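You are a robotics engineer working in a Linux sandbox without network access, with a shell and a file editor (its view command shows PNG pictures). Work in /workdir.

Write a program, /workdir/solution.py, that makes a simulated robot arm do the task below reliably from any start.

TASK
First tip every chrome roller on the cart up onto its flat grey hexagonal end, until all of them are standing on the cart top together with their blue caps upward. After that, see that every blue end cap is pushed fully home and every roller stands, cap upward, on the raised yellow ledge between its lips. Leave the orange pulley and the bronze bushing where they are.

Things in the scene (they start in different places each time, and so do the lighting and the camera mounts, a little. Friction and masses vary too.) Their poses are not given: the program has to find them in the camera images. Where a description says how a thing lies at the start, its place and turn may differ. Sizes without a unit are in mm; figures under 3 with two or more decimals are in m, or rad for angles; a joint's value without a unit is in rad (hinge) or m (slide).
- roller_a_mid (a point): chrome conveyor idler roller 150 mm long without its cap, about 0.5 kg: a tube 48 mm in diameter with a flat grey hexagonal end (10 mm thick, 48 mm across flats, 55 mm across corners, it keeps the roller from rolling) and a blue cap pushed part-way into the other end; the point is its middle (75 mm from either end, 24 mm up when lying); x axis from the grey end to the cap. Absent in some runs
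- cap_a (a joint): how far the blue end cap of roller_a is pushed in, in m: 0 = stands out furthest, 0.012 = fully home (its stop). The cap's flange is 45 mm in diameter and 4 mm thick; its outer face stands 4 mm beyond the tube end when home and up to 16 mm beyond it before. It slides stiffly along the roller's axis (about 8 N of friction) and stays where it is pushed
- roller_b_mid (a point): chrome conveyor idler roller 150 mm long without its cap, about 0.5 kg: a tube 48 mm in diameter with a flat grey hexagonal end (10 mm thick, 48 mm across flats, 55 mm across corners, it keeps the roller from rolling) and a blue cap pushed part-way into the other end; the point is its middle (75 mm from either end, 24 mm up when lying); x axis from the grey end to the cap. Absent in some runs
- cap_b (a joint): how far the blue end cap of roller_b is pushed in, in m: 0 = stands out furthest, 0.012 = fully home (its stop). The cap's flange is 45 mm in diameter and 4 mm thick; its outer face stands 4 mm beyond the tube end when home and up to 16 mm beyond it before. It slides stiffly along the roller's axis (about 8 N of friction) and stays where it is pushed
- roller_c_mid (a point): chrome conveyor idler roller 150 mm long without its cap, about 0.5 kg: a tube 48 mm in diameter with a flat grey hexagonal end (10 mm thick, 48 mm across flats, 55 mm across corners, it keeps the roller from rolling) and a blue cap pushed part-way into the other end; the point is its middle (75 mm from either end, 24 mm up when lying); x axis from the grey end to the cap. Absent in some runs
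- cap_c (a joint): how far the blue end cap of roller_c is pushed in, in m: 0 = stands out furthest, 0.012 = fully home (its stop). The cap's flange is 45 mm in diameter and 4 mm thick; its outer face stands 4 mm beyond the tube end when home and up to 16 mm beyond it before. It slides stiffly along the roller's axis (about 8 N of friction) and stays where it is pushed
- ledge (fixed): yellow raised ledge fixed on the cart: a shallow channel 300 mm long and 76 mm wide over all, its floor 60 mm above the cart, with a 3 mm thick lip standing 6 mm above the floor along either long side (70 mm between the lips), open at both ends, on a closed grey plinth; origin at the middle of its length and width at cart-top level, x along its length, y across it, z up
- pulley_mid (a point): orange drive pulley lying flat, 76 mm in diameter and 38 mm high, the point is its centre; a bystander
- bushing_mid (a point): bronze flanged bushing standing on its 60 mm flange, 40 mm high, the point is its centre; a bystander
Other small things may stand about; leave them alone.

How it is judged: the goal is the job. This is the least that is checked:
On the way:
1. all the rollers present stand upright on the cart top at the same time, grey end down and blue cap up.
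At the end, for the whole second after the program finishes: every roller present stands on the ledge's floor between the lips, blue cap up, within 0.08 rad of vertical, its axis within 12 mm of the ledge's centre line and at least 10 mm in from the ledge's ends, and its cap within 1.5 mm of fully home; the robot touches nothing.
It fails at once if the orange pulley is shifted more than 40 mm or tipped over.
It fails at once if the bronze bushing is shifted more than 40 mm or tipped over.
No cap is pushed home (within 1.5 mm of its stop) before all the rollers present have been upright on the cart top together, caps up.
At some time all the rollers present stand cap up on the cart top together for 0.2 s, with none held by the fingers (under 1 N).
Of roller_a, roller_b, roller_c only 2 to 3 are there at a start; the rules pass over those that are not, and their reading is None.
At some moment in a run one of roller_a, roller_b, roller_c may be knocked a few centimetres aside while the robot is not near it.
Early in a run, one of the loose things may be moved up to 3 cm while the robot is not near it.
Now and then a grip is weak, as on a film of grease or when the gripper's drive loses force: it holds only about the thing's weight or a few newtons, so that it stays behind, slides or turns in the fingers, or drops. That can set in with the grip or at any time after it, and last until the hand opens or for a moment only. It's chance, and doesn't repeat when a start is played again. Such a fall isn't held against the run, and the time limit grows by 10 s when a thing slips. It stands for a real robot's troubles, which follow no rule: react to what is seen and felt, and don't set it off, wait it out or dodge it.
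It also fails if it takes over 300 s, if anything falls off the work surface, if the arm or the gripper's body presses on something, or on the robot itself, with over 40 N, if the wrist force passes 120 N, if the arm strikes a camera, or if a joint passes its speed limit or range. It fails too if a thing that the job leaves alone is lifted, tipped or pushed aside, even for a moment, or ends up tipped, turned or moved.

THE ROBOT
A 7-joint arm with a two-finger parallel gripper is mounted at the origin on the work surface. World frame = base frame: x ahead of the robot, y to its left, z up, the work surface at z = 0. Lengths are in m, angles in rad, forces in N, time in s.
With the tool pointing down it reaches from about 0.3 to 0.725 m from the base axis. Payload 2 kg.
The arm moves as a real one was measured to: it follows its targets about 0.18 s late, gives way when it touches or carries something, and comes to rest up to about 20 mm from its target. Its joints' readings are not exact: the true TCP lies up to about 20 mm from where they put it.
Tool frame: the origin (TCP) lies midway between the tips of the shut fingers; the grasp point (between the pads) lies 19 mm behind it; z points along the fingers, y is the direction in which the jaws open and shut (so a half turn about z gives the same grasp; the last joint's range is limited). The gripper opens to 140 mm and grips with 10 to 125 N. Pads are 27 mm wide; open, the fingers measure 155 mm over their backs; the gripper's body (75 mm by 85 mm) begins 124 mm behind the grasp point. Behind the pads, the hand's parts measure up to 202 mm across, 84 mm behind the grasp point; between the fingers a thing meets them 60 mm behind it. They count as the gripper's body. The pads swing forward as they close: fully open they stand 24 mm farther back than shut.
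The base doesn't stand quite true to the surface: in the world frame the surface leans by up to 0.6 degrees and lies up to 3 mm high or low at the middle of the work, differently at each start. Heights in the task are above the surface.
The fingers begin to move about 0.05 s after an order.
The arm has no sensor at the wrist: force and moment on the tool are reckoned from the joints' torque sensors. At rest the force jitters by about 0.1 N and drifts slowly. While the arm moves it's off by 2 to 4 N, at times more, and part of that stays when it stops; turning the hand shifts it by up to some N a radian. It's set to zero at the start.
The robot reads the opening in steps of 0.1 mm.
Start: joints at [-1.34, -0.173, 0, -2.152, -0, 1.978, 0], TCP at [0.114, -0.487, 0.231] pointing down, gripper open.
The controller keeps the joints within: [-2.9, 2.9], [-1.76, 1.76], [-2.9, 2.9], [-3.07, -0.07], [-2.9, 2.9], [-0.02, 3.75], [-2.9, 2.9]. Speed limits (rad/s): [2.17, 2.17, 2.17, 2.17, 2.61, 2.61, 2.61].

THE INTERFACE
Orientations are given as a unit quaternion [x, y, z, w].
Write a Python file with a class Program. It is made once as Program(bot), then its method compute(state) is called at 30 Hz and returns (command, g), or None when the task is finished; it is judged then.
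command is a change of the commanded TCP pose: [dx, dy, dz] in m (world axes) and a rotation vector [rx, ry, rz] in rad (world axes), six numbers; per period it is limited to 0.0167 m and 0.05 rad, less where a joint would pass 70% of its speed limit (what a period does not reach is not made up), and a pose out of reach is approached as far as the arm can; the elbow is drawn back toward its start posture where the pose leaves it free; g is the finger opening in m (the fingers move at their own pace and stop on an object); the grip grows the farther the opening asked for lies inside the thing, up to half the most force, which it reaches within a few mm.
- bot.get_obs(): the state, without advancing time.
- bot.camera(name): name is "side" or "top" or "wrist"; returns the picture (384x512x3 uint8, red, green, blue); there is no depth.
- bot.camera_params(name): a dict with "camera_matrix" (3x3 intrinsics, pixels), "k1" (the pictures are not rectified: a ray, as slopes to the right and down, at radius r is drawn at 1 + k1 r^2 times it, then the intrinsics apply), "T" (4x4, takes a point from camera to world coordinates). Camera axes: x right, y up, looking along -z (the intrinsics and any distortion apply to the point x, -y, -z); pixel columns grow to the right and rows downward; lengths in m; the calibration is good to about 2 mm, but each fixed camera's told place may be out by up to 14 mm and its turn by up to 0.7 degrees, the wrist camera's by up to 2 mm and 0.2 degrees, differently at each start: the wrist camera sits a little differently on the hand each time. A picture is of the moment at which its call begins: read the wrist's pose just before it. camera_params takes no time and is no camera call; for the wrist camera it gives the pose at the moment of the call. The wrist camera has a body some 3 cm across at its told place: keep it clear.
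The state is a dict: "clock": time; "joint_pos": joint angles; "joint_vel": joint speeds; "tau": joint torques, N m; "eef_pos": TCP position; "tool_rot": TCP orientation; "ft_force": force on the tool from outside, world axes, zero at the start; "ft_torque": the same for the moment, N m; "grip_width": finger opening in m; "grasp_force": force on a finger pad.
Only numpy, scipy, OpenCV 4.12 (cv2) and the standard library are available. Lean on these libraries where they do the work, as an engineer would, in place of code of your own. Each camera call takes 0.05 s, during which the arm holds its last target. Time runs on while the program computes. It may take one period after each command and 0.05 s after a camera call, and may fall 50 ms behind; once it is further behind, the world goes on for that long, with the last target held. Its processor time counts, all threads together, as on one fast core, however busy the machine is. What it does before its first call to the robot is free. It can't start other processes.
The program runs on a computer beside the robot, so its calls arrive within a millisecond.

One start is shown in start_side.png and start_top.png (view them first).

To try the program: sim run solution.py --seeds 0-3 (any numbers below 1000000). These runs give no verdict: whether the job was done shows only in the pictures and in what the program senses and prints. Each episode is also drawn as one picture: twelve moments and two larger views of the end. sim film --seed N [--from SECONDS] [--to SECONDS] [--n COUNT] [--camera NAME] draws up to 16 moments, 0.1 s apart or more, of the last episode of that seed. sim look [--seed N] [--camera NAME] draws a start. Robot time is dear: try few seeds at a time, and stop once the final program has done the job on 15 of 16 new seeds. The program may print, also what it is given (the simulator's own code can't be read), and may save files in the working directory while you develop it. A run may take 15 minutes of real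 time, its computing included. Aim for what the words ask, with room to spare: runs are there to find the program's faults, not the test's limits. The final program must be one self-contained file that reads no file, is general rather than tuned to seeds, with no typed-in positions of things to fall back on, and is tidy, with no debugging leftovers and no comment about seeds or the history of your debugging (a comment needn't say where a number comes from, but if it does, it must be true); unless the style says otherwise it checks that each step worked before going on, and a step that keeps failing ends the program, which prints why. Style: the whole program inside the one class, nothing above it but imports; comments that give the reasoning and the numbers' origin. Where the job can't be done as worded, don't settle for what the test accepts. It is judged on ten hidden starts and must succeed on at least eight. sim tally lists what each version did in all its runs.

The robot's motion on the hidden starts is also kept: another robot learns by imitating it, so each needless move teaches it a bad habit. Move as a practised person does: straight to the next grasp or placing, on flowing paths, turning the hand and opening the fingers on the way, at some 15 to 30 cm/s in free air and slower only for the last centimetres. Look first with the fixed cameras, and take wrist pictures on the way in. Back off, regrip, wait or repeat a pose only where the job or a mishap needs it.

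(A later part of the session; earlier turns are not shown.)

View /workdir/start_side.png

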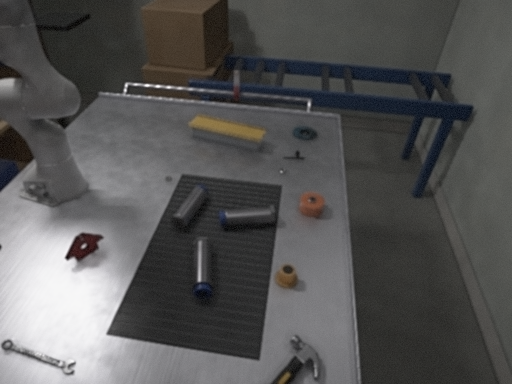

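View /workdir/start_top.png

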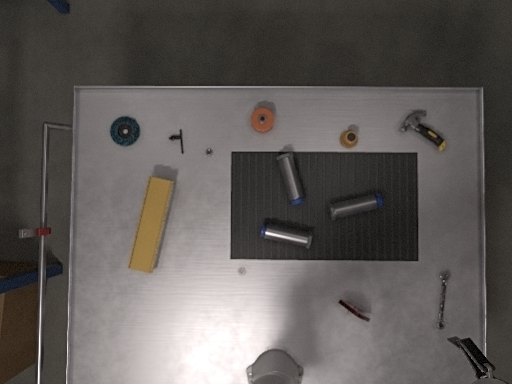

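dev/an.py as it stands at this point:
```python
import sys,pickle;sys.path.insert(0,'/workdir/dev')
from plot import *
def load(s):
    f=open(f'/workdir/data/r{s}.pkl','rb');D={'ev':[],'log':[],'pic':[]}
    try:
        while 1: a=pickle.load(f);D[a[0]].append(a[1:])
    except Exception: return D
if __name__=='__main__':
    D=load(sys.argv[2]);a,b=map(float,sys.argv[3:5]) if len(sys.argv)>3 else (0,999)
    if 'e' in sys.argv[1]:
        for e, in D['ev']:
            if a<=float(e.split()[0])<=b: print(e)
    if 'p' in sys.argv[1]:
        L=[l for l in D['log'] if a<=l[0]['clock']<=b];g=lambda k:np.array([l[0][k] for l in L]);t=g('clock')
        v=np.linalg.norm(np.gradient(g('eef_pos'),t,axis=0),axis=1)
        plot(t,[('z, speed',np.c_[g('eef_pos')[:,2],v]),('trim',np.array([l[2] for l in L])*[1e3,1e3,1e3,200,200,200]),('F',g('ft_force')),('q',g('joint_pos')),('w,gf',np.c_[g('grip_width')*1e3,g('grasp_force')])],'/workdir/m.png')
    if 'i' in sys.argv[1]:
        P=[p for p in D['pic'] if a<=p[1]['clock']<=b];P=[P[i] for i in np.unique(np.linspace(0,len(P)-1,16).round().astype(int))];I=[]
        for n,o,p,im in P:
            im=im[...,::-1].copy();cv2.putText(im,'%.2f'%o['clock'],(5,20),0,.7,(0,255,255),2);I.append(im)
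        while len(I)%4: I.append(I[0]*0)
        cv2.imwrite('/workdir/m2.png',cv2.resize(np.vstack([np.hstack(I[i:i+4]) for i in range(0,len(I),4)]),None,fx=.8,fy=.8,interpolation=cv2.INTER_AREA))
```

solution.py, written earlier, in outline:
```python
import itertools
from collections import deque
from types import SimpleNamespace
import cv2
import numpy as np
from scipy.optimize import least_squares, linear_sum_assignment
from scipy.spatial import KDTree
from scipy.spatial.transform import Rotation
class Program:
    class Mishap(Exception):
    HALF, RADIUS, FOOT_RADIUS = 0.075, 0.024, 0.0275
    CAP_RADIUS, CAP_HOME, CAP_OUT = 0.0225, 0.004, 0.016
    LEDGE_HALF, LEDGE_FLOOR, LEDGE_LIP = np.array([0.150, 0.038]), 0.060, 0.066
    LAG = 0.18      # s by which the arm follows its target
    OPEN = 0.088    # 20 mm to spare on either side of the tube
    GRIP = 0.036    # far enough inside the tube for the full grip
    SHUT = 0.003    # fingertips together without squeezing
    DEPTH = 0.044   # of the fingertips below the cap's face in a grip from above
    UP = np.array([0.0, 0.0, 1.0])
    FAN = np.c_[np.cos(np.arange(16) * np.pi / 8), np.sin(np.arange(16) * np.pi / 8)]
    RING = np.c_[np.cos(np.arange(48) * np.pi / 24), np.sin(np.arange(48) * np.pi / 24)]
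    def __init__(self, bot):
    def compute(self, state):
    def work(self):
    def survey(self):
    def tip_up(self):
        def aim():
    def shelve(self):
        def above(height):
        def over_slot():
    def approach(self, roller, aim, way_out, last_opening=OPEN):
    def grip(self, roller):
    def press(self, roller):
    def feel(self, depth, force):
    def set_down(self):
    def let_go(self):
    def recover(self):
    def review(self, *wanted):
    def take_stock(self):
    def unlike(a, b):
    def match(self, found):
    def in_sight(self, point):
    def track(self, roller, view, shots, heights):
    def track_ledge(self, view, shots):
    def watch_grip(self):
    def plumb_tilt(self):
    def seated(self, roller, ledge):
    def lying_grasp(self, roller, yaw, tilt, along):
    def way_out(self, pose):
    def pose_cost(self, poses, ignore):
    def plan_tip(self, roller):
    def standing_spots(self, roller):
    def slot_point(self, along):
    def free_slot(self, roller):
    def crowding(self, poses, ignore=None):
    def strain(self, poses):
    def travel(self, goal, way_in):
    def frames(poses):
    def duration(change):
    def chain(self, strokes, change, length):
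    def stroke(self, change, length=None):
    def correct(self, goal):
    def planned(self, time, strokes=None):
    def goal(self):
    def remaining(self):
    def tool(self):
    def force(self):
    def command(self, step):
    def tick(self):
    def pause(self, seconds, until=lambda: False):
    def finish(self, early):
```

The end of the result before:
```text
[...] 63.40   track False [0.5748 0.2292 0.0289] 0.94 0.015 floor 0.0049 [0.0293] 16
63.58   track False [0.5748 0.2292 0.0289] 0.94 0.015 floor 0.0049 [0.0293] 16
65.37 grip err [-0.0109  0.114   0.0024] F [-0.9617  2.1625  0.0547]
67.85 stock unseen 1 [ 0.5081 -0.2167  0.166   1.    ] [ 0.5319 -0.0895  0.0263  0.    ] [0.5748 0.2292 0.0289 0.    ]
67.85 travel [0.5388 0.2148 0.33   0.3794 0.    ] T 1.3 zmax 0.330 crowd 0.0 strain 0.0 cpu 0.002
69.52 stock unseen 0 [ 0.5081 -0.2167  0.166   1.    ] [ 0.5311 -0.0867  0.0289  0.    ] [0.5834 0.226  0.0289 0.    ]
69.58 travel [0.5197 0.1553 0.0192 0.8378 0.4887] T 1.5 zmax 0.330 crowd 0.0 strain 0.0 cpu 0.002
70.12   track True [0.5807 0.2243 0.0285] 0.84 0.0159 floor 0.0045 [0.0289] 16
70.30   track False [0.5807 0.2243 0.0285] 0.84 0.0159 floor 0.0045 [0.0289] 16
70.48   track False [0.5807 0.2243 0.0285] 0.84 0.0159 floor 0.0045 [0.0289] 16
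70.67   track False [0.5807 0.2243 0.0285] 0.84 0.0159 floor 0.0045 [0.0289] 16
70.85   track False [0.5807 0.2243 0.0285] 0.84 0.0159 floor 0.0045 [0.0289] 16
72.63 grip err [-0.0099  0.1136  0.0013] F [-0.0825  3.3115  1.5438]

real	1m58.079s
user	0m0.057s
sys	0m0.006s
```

```bash
cd /workdir; python3 dev/an.py p 2 0 13; python3 - <<'E'
import sys;sys.path.insert(0,'dev')
from an import *
np.set_printoptions(precision=2,suppress=True,linewidth=200)
D=load(2)
for l in D['log'][::3]:
    if 4<l[0]['clock']<10.6: print('%.2f'%l[0]['clock'],l[0]['joint_pos'],l[0]['joint_vel'],(l[0]['eef_pos']-l[1][:3])*1e3)
E
ls -la data/r2.pkl
```

View /workdir/m.png

```text
4.10 [-2.38 -0.85  2.02 -2.38 -0.41  3.24  1.55] [ 0. -0. -0. -0. -0. -0.  0.] [  4.61  -3.88 -27.63]
4.20 [-2.38 -0.85  2.02 -2.38 -0.41  3.24  1.55] [ 0.01  0.06 -0.04  0.   -0.   -0.   -0.  ] [  5.75  -3.97 -46.75]
4.30 [-2.37 -0.84  2.   -2.38 -0.41  3.24  1.55] [ 0.13  0.22 -0.23  0.   -0.   -0.11 -0.12] [ 10.47  -5.42 -57.97]
4.40 [-2.35 -0.8   1.97 -2.38 -0.41  3.21  1.53] [ 0.27  0.54 -0.38  0.01 -0.   -0.55 -0.34] [ 14.77  -9.61 -53.62]
4.50 [-2.32 -0.73  1.94 -2.38 -0.41  3.13  1.49] [ 0.25  0.84 -0.32  0.1   0.   -0.91 -0.49] [ 16.41 -13.11 -36.45]
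4.65 [-2.31 -0.59  1.92 -2.35 -0.4   2.98  1.4 ] [-0.06  0.98 -0.01  0.17  0.06 -0.89 -0.56] [ 15.09 -12.08 -11.62]
4.75 [-2.33 -0.49  1.93 -2.33 -0.38  2.9   1.34] [-0.41  0.86  0.38  0.23  0.64 -0.98 -0.85] [12.36 -9.84 -4.54]
4.85 [-2.4  -0.42  1.99 -2.3  -0.28  2.79  1.23] [-0.91  0.66  0.8   0.42  1.21 -1.08 -1.24] [ 4.35 -6.76 -8.87]
4.95 [-2.5  -0.37  2.07 -2.25 -0.15  2.69  1.1 ] [-0.95  0.35  0.71  0.57  1.43 -1.07 -1.3 ] [ -0.04  -4.65 -11.53]
5.10 [-2.63 -0.35  2.15 -2.15  0.07  2.51  0.92] [-0.79 -0.03  0.37  0.75  1.42 -1.23 -1.09] [-2.23 -4.3  -7.46]
5.20 [-2.69 -0.35  2.18 -2.09  0.18  2.42  0.84] [-0.59 -0.07  0.21  0.58  0.98 -0.94 -0.66] [ 0.18 -5.56 -1.25]
5.30 [-2.75 -0.37  2.19 -2.02  0.29  2.3   0.77] [-0.59 -0.32  0.03  0.74  1.37 -1.41 -0.75] [ 0.62 -0.36  2.41]
5.40 [-2.81 -0.41  2.18 -1.94  0.45  2.14  0.69] [-0.54 -0.66 -0.3   0.86  1.63 -1.66 -0.82] [-0.3   7.59  5.44]
5.50 [-2.85 -0.5   2.12 -1.86  0.62  1.97  0.61] [-0.32 -1.03 -0.81  0.8   1.75 -1.73 -0.81] [-1.54 10.38  9.28]
5.65 [-2.89 -0.68  1.98 -1.75  0.86  1.74  0.5 ] [-0.17 -1.16 -0.8   0.55  1.21 -1.12 -0.54] [-3.1   1.75 12.52]
5.75 [-2.9  -0.8   1.9  -1.7   0.99  1.62  0.46] [-0.02 -1.26 -0.93  0.41  1.39 -1.27 -0.31] [ 1.   -4.11 10.74]
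5.85 [-2.9  -0.93  1.8  -1.67  1.13  1.48  0.43] [ 0.   -1.42 -1.1   0.26  1.5  -1.44 -0.25] [ 5.1  -3.53  9.6 ]
5.95 [-2.9  -1.07  1.69 -1.66  1.27  1.34  0.41] [-0.01 -1.25 -0.87  0.03  1.16 -1.21 -0.21] [ 5.64 -0.59  7.65]
6.10 [-2.9  -1.2   1.62 -1.66  1.38  1.22  0.39] [ 0.   -0.53 -0.15 -0.08  0.41 -0.45 -0.04] [ 0.13  9.99 -4.69]
6.20 [-2.9  -1.24  1.61 -1.67  1.42  1.18  0.39] [-0.   -0.27 -0.03 -0.22  0.38 -0.44 -0.  ] [ -2.31  18.67 -11.75]
6.35 [-2.9  -1.26  1.61 -1.72  1.47  1.11  0.39] [ 0.   -0.1  -0.02 -0.36  0.27 -0.35 -0.07] [ -8.31  38.22 -12.85]
6.45 [-2.9  -1.27  1.6  -1.76  1.5   1.08  0.38] [-0.   -0.14 -0.11 -0.34  0.42 -0.49 -0.  ] [-11.71  46.35 -10.32]
6.55 [-2.9  -1.28  1.6  -1.79  1.53  1.04  0.38] [ 0.   -0.03 -0.01 -0.29  0.24 -0.29  0.  ] [-13.64  54.45  -7.08]
6.65 [-2.9  -1.28  1.6  -1.82  1.56  1.02  0.38] [-0.   -0.01 -0.   -0.23  0.22 -0.23  0.  ] [-14.14  60.87   0.07]
6.75 [-2.9  -1.29  1.6  -1.84  1.58  0.99  0.38] [-0.   -0.06 -0.   -0.18  0.27 -0.21  0.  ] [-12.78  66.22   7.08]
6.85 [-2.9  -1.29  1.6  -1.85  1.61  0.98  0.38] [-0.   -0.13 -0.   -0.12  0.24 -0.16 -0.  ] [-10.88  70.09  11.7 ]
6.95 [-2.9  -1.31  1.6  -1.86  1.63  0.96  0.38] [ 0.   -0.19  0.   -0.07  0.21 -0.18 -0.  ] [-10.4   73.52  13.61]
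7.05 [-2.9  -1.33  1.6  -1.87  1.65  0.94  0.38] [ 0.   -0.23 -0.   -0.01  0.19 -0.18  0.  ] [-10.58  77.44  13.9 ]
7.15 [-2.9  -1.35  1.6  -1.87  1.67  0.92  0.38] [-0.   -0.22 -0.   -0.    0.17 -0.15 -0.  ] [-10.99  81.05  13.26]
7.25 [-2.9  -1.38  1.6  -1.87  1.68  0.91  0.38] [-0.   -0.19 -0.   -0.    0.14 -0.07 -0.02] [-11.84  83.06  12.16]
7.35 [-2.9  -1.39  1.6  -1.87  1.69  0.91  0.38] [-0.   -0.16  0.    0.01  0.1  -0.05 -0.04] [-12.98  83.78  11.35]
7.45 [-2.9  -1.41  1.6  -1.86  1.7   0.9   0.38] [ 0.   -0.15 -0.    0.03  0.11 -0.05 -0.02] [-13.55  84.4   11.32]
7.55 [-2.9  -1.42  1.6  -1.86  1.72  0.89  0.37] [ 0.   -0.14  0.    0.04  0.11 -0.04 -0.02] [-12.98  85.29  11.85]
7.65 [-2.9  -1.43  1.6  -1.86  1.73  0.88  0.37] [-0.   -0.09 -0.04  0.03  0.08 -0.09 -0.  ] [-12.12  87.05  16.04]
7.75 [-2.9  -1.44  1.59 -1.86  1.73  0.88  0.37] [-0.   -0.06 -0.03  0.02  0.07 -0.07 -0.  ] [-11.58  87.98  20.48]
7.85 [-2.9  -1.45  1.59 -1.85  1.74  0.87  0.37] [ 0.   -0.06 -0.02  0.01  0.08 -0.08  0.  ] [-10.96  89.09  12.34]
7.95 [-2.9  -1.45  1.59 -1.85  1.75  0.86  0.37] [ 0.   -0.06 -0.03  0.03  0.   -0.01 -0.03] [-10.7   89.75  12.37]
8.05 [-2.9  -1.46  1.59 -1.85  1.75  0.86  0.37] [-0.   -0.02 -0.    0.04 -0.    0.   -0.  ] [-10.65  90.1   10.94]
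8.15 [-2.9  -1.46  1.59 -1.85  1.75  0.86  0.37] [ 0.   -0.   -0.    0.02  0.    0.    0.  ] [-9.31 93.19  6.25]
8.25 [-2.9  -1.46  1.59 -1.85  1.75  0.86  0.37] [ 0.    0.   -0.01  0.    0.    0.    0.  ] [-7.21 98.85 -2.61]
8.45 [-2.9  -1.46  1.58 -1.85  1.73  0.86  0.37] [ 0.    0.07 -0.07 -0.   -0.17  0.   -0.03] [ -8.31 106.73 -16.4 ]
8.60 [-2.9  -1.44  1.57 -1.85  1.7   0.86  0.37] [ 0.01  0.15 -0.02  0.   -0.23 -0.   -0.03] [ -7.32 117.5  -27.87]
8.75 [-2.9  -1.39  1.56 -1.84  1.64  0.87  0.36] [ 0.    0.41 -0.03 -0.   -0.42  0.11 -0.02] [-12.63 123.37 -31.3 ]
8.90 [-2.9  -1.32  1.56 -1.84  1.56  0.9   0.36] [ 0.01  0.52 -0.06 -0.   -0.43  0.2  -0.  ] [-13.26 114.24 -23.07]
9.05 [-2.88 -1.25  1.54 -1.85  1.5   0.94  0.36] [ 0.3   0.37 -0.29 -0.12 -0.45  0.32 -0.  ] [-12.56  94.86  -8.81]
9.15 [-2.84 -1.22  1.51 -1.87  1.46  0.97  0.36] [ 0.53  0.25 -0.34 -0.27 -0.33  0.33  0.12] [-10.3   81.35  -2.04]
9.30 [-2.72 -1.21  1.44 -1.93  1.42  1.03  0.4 ] [ 0.97 -0.01 -0.51 -0.49 -0.26  0.39  0.3 ] [-7.69 68.61  4.1 ]
9.45 [-2.55 -1.21  1.36 -2.01  1.37  1.09  0.47] [ 1.21 -0.14 -0.55 -0.55 -0.24  0.4   0.52] [-4.88 63.    9.27]
9.60 [-2.38 -1.26  1.28 -2.09  1.34  1.14  0.57] [ 1.23 -0.45 -0.51 -0.45 -0.23  0.29  0.81] [-5.19 62.69 15.5 ]
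9.70 [-2.26 -1.31  1.23 -2.13  1.32  1.17  0.64] [ 1.11 -0.53 -0.35 -0.3  -0.24  0.31  0.81] [-6.6  61.95 18.09]
9.85 [-2.09 -1.39  1.2  -2.15  1.27  1.22  0.78] [ 1.03 -0.53 -0.11 -0.07 -0.28  0.31  0.91] [-9.58 66.58 22.99]
10.00 [-1.95 -1.47  1.2  -2.15  1.22  1.26  0.93] [ 0.92 -0.51  0.03  0.1  -0.33  0.19  0.98] [-12.29  81.6   38.98]
10.15 [-1.83 -1.53  1.22 -2.12  1.17  1.29  1.08] [ 0.7  -0.39  0.4   0.29 -0.27  0.23  1.1 ] [-13.2  106.74  58.01]
10.25 [-1.77 -1.57  1.27 -2.09  1.15  1.32  1.18] [ 0.47 -0.36  0.5   0.22 -0.1   0.28  0.78] [-11.76 126.27  62.62]
10.40 [-1.72 -1.61  1.36 -2.08  1.15  1.37  1.27] [ 0.17 -0.24  0.55  0.01  0.    0.34  0.34] [-11.84 139.18  50.49]
10.55 [-1.71 -1.63  1.44 -2.08  1.15  1.44  1.3 ] [-0.01 -0.04  0.48 -0.1   0.03  0.43  0.08] [-14.84 128.    34.14]
-rw-r--r-- 1 agent agent 67108864 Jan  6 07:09 data/r2.pkl
```

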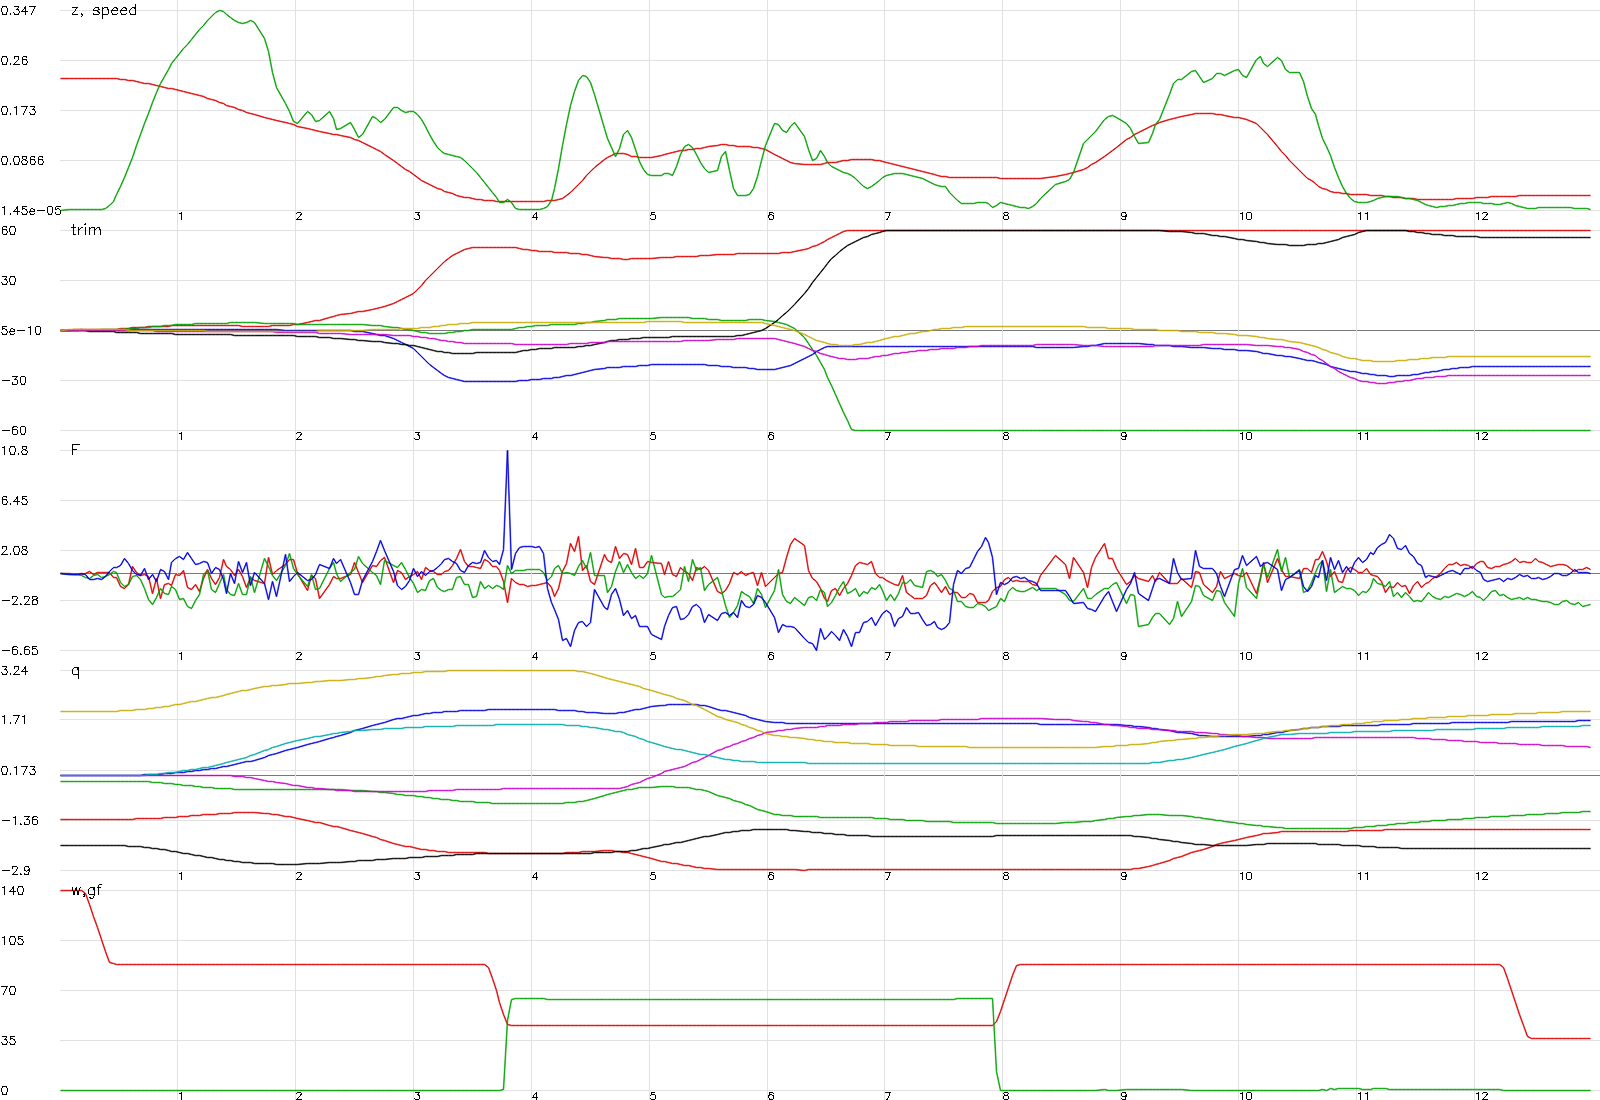

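```bash
cd /workdir; cp data/r2.pkl data/r9002.pkl; cat > dev/ik.py <<'E'
import sys;sys.path.insert(0,'dev');sys.path.insert(0,'.')
from an import *
from solution import Program as PP
from scipy.spatial.transform import Rotation as Ro
from scipy.optimize import least_squares
np.set_printoptions(precision=3,suppress=True,linewidth=200)
DH=[(0,.333,0),(0,0,-1),(0,.316,1),(.0825,0,1),(-.0825,.384,-1),(0,0,1),(.088,0.3509,1)]
def fk(q):
    T=np.eye(4);Z=[];O=[]
    for (a,d,s),t in zip(DH,q):
        ca,sa=(1,0) if s==0 else (0,s);c,n=np.cos(t),np.sin(t)
        T=T@np.array([[c,-n,0,a],[n*ca,c*ca,-sa,-d*sa],[n*sa,c*sa,ca,d*ca],[0,0,0,1]]);Z.append(T[:3,2]);O.append(T[:3,3])
    Z=np.array(Z);return T,np.vstack([np.cross(Z,T[:3,3]-np.array(O)).T,Z.T])
q0=np.array([-1.34,-0.173,0,-2.152,0,1.978,0])
L,_=pickle.load(open('data/probe1.pkl','rb'))
A=(np.array([l[0]['clock'] for l in L]),np.array([l[1] for l in L]),Ro.from_quat([l[2] for l in L]).as_matrix(),np.array([l[0]['joint_pos'] for l in L]))
L=[l for l in load(9002)['log'] if l[0]['clock']<2.4]
B=(np.array([l[0]['clock'] for l in L])+.033,np.array([l[1][:3]+l[2][:3] for l in L]),np.array([Ro.from_rotvec(l[2][3:]).as_matrix()@PP.frames(l[1]) for l in L]),np.array([l[0]['joint_pos'] for l in L]))
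def sim(D,k):
    q=q0.copy();Q=[]
    for p,R in zip(D[1],D[2]):
        T,J=fk(q);e=np.r_[p-T[:3,3],Ro.from_matrix(R@T[:3,:3].T).as_rotvec()]
        n=k*(q0-q)/30
        q=q+n+J.T@np.linalg.solve(J@J.T+1e-6*np.eye(6),e-J@n);Q.append(q)
    Q=np.array(Q);return np.array([np.interp(D[0]-.15,D[0],c) for c in Q.T]).T
if __name__=='__main__':
    r=least_squares(lambda k:np.r_[(sim(A,k)-A[3]).ravel()],np.r_[0,np.full(6,.5)],max_nfev=12)
    print(r.x,np.sqrt(np.mean(r.fun**2)))
    print(np.c_[B[0],sim(B,r.x),B[3]][::6])
    plot(A[0],[('res',sim(A,r.x)-A[3])],'m.png')
E
OMP_NUM_THREADS=1 python3 dev/ik.py
```

```text
[-0.003 -2.121  0.723 -9.839  0.271  5.068 -0.042] 0.028435698026478096
[[ 0.033 -1.34  -0.173  0.    -2.158  0.     1.985 -0.    -1.34  -0.168  0.    -2.151 -0.     1.979  0.   ]
 [ 0.283 -1.34  -0.174  0.    -2.159  0.     1.987 -0.    -1.34  -0.168  0.    -2.151  0.     1.979  0.   ]
 [ 0.483 -1.336 -0.187  0.005 -2.178  0.001  2.003  0.007 -1.34  -0.168  0.    -2.152  0.     1.979 -0.   ]
 [ 0.683 -1.318 -0.233  0.027 -2.247  0.005  2.061  0.039 -1.331 -0.177  0.012 -2.181  0.     2.018  0.005]
 [ 0.883 -1.284 -0.304  0.069 -2.356  0.012  2.157  0.099 -1.302 -0.221  0.049 -2.262  0.001  2.101  0.057]
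 [ 1.083 -1.236 -0.381  0.134 -2.48   0.018  2.283  0.189 -1.255 -0.293  0.109 -2.378  0.005  2.217  0.144]
 [ 1.283 -1.183 -0.44   0.228 -2.598  0.014  2.431  0.317 -1.199 -0.364  0.193 -2.505  0.005  2.36   0.264]
 [ 1.483 -1.146 -0.46   0.362 -2.686 -0.021  2.59   0.496 -1.15  -0.409  0.312 -2.617 -0.005  2.52   0.423]
 [ 1.683 -1.175 -0.44   0.557 -2.727 -0.123  2.737  0.739 -1.142 -0.418  0.479 -2.689 -0.088  2.672  0.653]
 [ 1.983 -1.412 -0.409  0.97  -2.694 -0.378  2.876  1.16  -1.268 -0.418  0.795 -2.715 -0.276  2.814  1.009]
 [ 2.233 -1.653 -0.453  1.299 -2.628 -0.516  2.934  1.4   -1.452 -0.418  1.055 -2.692 -0.397  2.886  1.211]]
```

```bash
cd /workdir; cat > dev/ik2.py <<'E'
from ik import *
# second data set: follow the measured TCP poses of the failed run
L=[l for l in load(9002)['log'] if l[0]['clock']<24]
C=(np.array([l[0]['clock'] for l in L]),np.array([l[0]['eef_pos'] for l in L]),Ro.from_quat([l[0]['tool_rot'] for l in L]).as_matrix(),np.array([l[0]['joint_pos'] for l in L]))
C=(C[0][:-4],C[1][4:],C[2][4:],C[3][:-4])
for m in ([0,0,1,0,0,0,0],[0,1,1,1,1,1,1],[0,1,1,1,1,1,0],[1]*7,[0,0,1,0,1,0,0],[0,1,1,1,0,0,0]):
    m=np.array(m);r=least_squares(lambda k:(sim(A,k*m)-A[3]).ravel(),[.6],max_nfev=6)
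    print(m,r.x,np.sqrt(np.mean(r.fun**2)).round(4),np.sqrt(np.mean((sim(B,r.x*m)-B[3])**2)).round(4),np.sqrt(np.mean((sim(C,r.x*m)-C[3])**2)).round(4))
E
OMP_NUM_THREADS=1 python3 dev/ik2.py
```

```text
[0 0 1 0 0 0 0] [1.093] 0.048 0.0868 1.3014
[0 1 1 1 1 1 1] [0.45] 0.0668 0.0765 0.2012
[0 1 1 1 1 1 0] [0.551] 0.0289 0.0738 0.2033
[1 1 1 1 1 1 1] [0.225] 0.3065 0.0777 0.2544
[0 0 1 0 1 0 0] [0.729] 0.0294 0.0737 0.1951
[0 1 1 1 0 0 0] [0.885] 0.0443 0.0841 0.1084
```

```bash
cd /workdir; cat > dev/ik3.py <<'E'
from ik import *
L=[l for l in load(9002)['log'] if l[0]['clock']<40]
t=np.array([l[0]['clock'] for l in L]);Q=np.array([l[0]['joint_pos'] for l in L])
from scipy.ndimage import gaussian_filter1d as gf
X=[];Y=[];TT=[]
for t,Q,o in ((t,Q,0),(A[0],A[3],40)):
    V=gf(np.gradient(Q,t,axis=0),4,axis=0);pn=None
    for ti,q,v in zip(t,Q,V):
        T,J=fk(q);u,s,vt=np.linalg.svd(J);n=vt[-1]
        if pn is not None and n@pn<0:n=-n
        pn=n
        if q[0]>-2.8 and abs(q[1])<1.7: X.append(n*(q0-q));Y.append(n@v);TT.append((ti+o,s[-1]))
X,Y,TT=map(np.array,(X,Y,TT))
k=np.linalg.lstsq(X,Y,rcond=None)[0];print(k,np.std(Y-X@k),np.std(Y))
plot(TT[:,0],[('null v',np.c_[Y,X@k]),('smin',TT[:,1]),('X',X)],'m.png',H=300)
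for l in L[40:105:3]: print('%.2f'%l[0]['clock'],l[0]['joint_pos'],l[0]['joint_vel'],(l[0]['eef_pos']-l[1][:3]-l[2][:3])*1e3)
E
OMP_NUM_THREADS=1 python3 dev/ik3.py
```

View /workdir/m.png

```text
[ 0.006  0.403  0.619  1.944  0.585 -0.2    0.006] 0.038173484931255316 0.14376594836468362
1.38 [-1.164 -0.398  0.268 -2.583  0.004  2.466  0.364] [ 0.233 -0.199  0.631 -0.535 -0.056  0.807  0.824] [-49.185 -36.532  13.468]
1.48 [-1.145 -0.413  0.336 -2.632 -0.013  2.546  0.456] [ 0.132 -0.097  0.748 -0.438 -0.282  0.797  1.025] [-49.078 -33.648  13.346]
1.58 [-1.14  -0.418  0.418 -2.67  -0.051  2.625  0.568] [-0.     0.002  0.869 -0.316 -0.483  0.755  1.212] [-49.35  -30.907  13.111]
1.73 [-1.16  -0.418  0.567 -2.706 -0.145  2.725  0.769] [-0.343  0.001  1.15  -0.143 -0.738  0.582  1.422] [-45.264 -21.962  13.059]
1.83 [-1.196 -0.418  0.669 -2.715 -0.202  2.767  0.884] [-0.434 -0.     0.962 -0.034 -0.572  0.352  1.033] [-49.154 -17.337  12.704]
1.98 [-1.29  -0.418  0.829 -2.715 -0.293  2.825  1.038] [-0.638  0.001  0.976  0.006 -0.478  0.306  0.821] [-55.22  -16.34   10.838]
2.13 [-1.405 -0.418  0.989 -2.703 -0.372  2.873  1.167] [-0.791 -0.003  1.081  0.154 -0.433  0.243  0.764] [-60.386 -15.271   7.516]
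2.28 [-1.519 -0.421  1.14  -2.674 -0.428  2.905  1.266] [-0.89  -0.061  1.122  0.247 -0.373  0.253  0.676] [-62.396  -6.942  15.741]
2.38 [-1.6   -0.43   1.241 -2.652 -0.454  2.924  1.32 ] [-0.818 -0.124  0.971  0.216 -0.213  0.216  0.468] [-63.998   1.557  29.107]
2.53 [-1.749 -0.458  1.406 -2.618 -0.48   2.971  1.384] [-0.971 -0.231  1.017  0.2   -0.096  0.289  0.313] [-61.378  12.998  48.381]
2.68 [-1.913 -0.5    1.57  -2.586 -0.487  3.037  1.424] [-1.131 -0.342  1.076  0.217 -0.011  0.461  0.195] [-54.768  21.871  60.112]
2.83 [-2.071 -0.555  1.713 -2.556 -0.487  3.105  1.449] [-1.063 -0.409  0.939  0.232 -0.002  0.45   0.19 ] [-50.156  23.73   61.772]
2.93 [-2.161 -0.595  1.791 -2.534 -0.487  3.14   1.466] [-0.792 -0.399  0.675  0.215  0.     0.267  0.204] [-52.65   19.368  58.825]
3.03 [-2.239 -0.637  1.859 -2.509 -0.483  3.165  1.486] [-0.716 -0.427  0.64   0.267  0.09   0.251  0.164] [-55.86   12.365  51.475]
3.13 [-2.299 -0.679  1.913 -2.484 -0.472  3.188  1.5  ] [-0.475 -0.42   0.441  0.232  0.117  0.202  0.118] [-60.363   6.011  45.998]
3.23 [-2.336 -0.719  1.949 -2.462 -0.459  3.205  1.511] [-0.277 -0.386  0.301  0.219  0.14   0.144  0.113] [-63.158   0.87   42.173]
3.33 [-2.357 -0.756  1.975 -2.439 -0.445  3.217  1.523] [-0.156 -0.354  0.231  0.22   0.138  0.095  0.121] [-62.086  -2.04   38.567]
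3.43 [-2.369 -0.79   1.995 -2.418 -0.432  3.225  1.535] [-0.079 -0.308  0.166  0.194  0.114  0.067  0.112] [-58.158  -3.146  34.79 ]
3.53 [-2.374 -0.818  2.008 -2.401 -0.422  3.231  1.545] [-0.029 -0.245  0.099  0.142  0.088  0.052  0.087] [-53.225  -3.465  31.218]
3.63 [-2.376 -0.838  2.015 -2.39  -0.415  3.236  1.552] [-0.01  -0.153  0.045  0.086  0.053  0.046  0.05 ] [-48.611  -3.079  28.848]
3.73 [-2.376 -0.849  2.017 -2.384 -0.411  3.239  1.555] [-0.002 -0.073  0.007  0.036  0.026  0.019  0.01 ] [-46.179  -3.274  27.959]
3.83 [-2.378 -0.852  2.017 -2.383 -0.409  3.243  1.555] [-0.034  0.002  0.031  0.02   0.006  0.007  0.002] [-45.31   -4.321  28.226]
```

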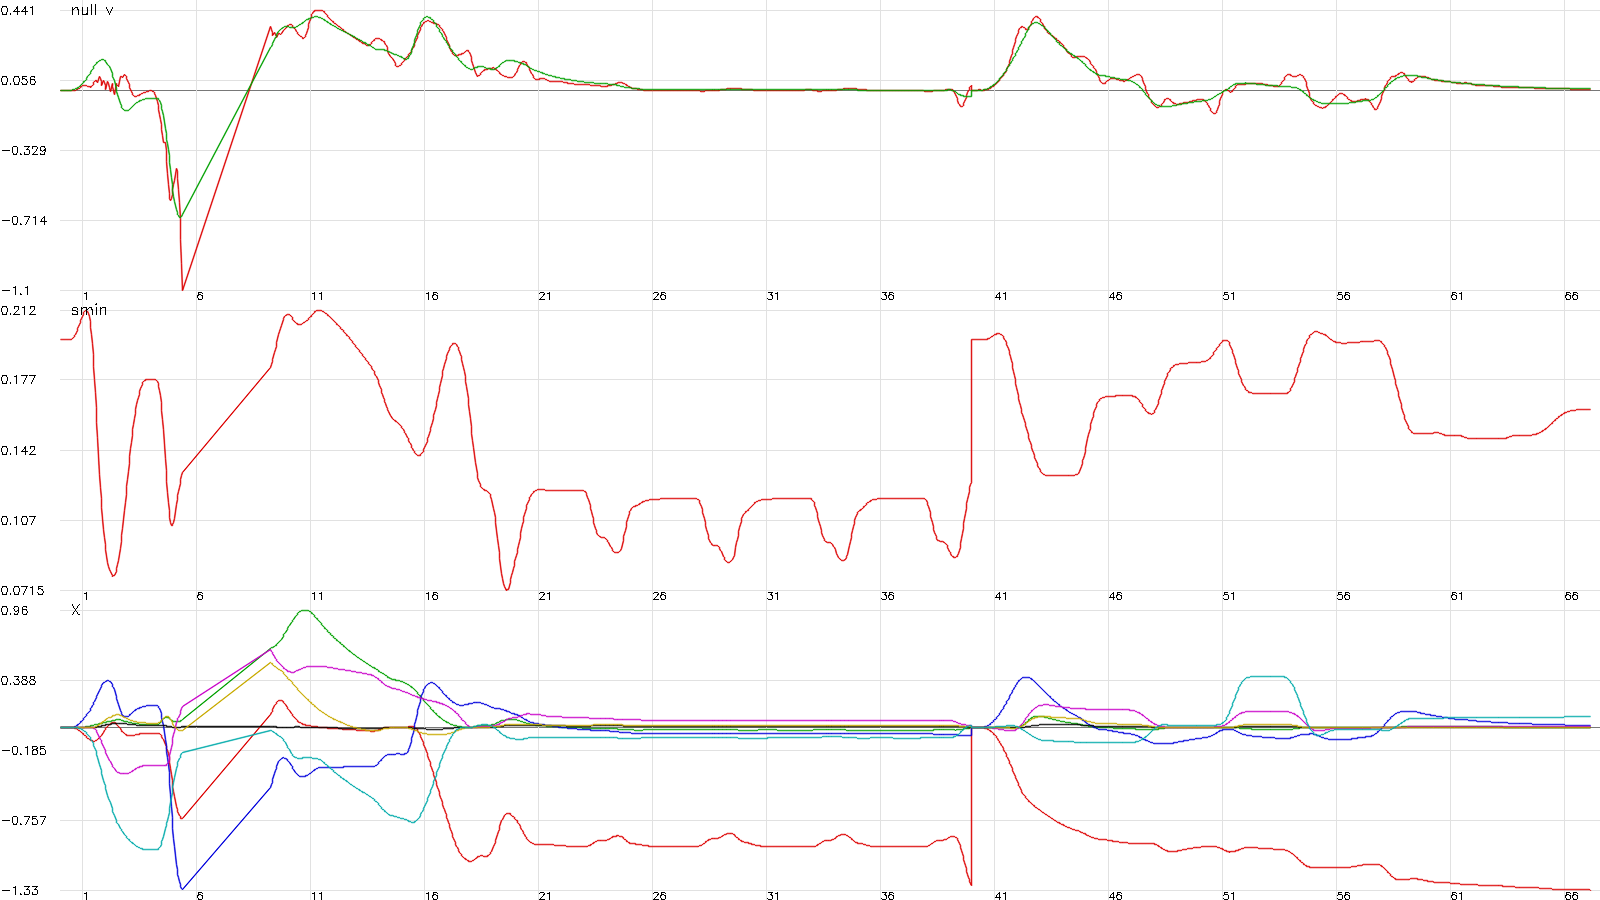

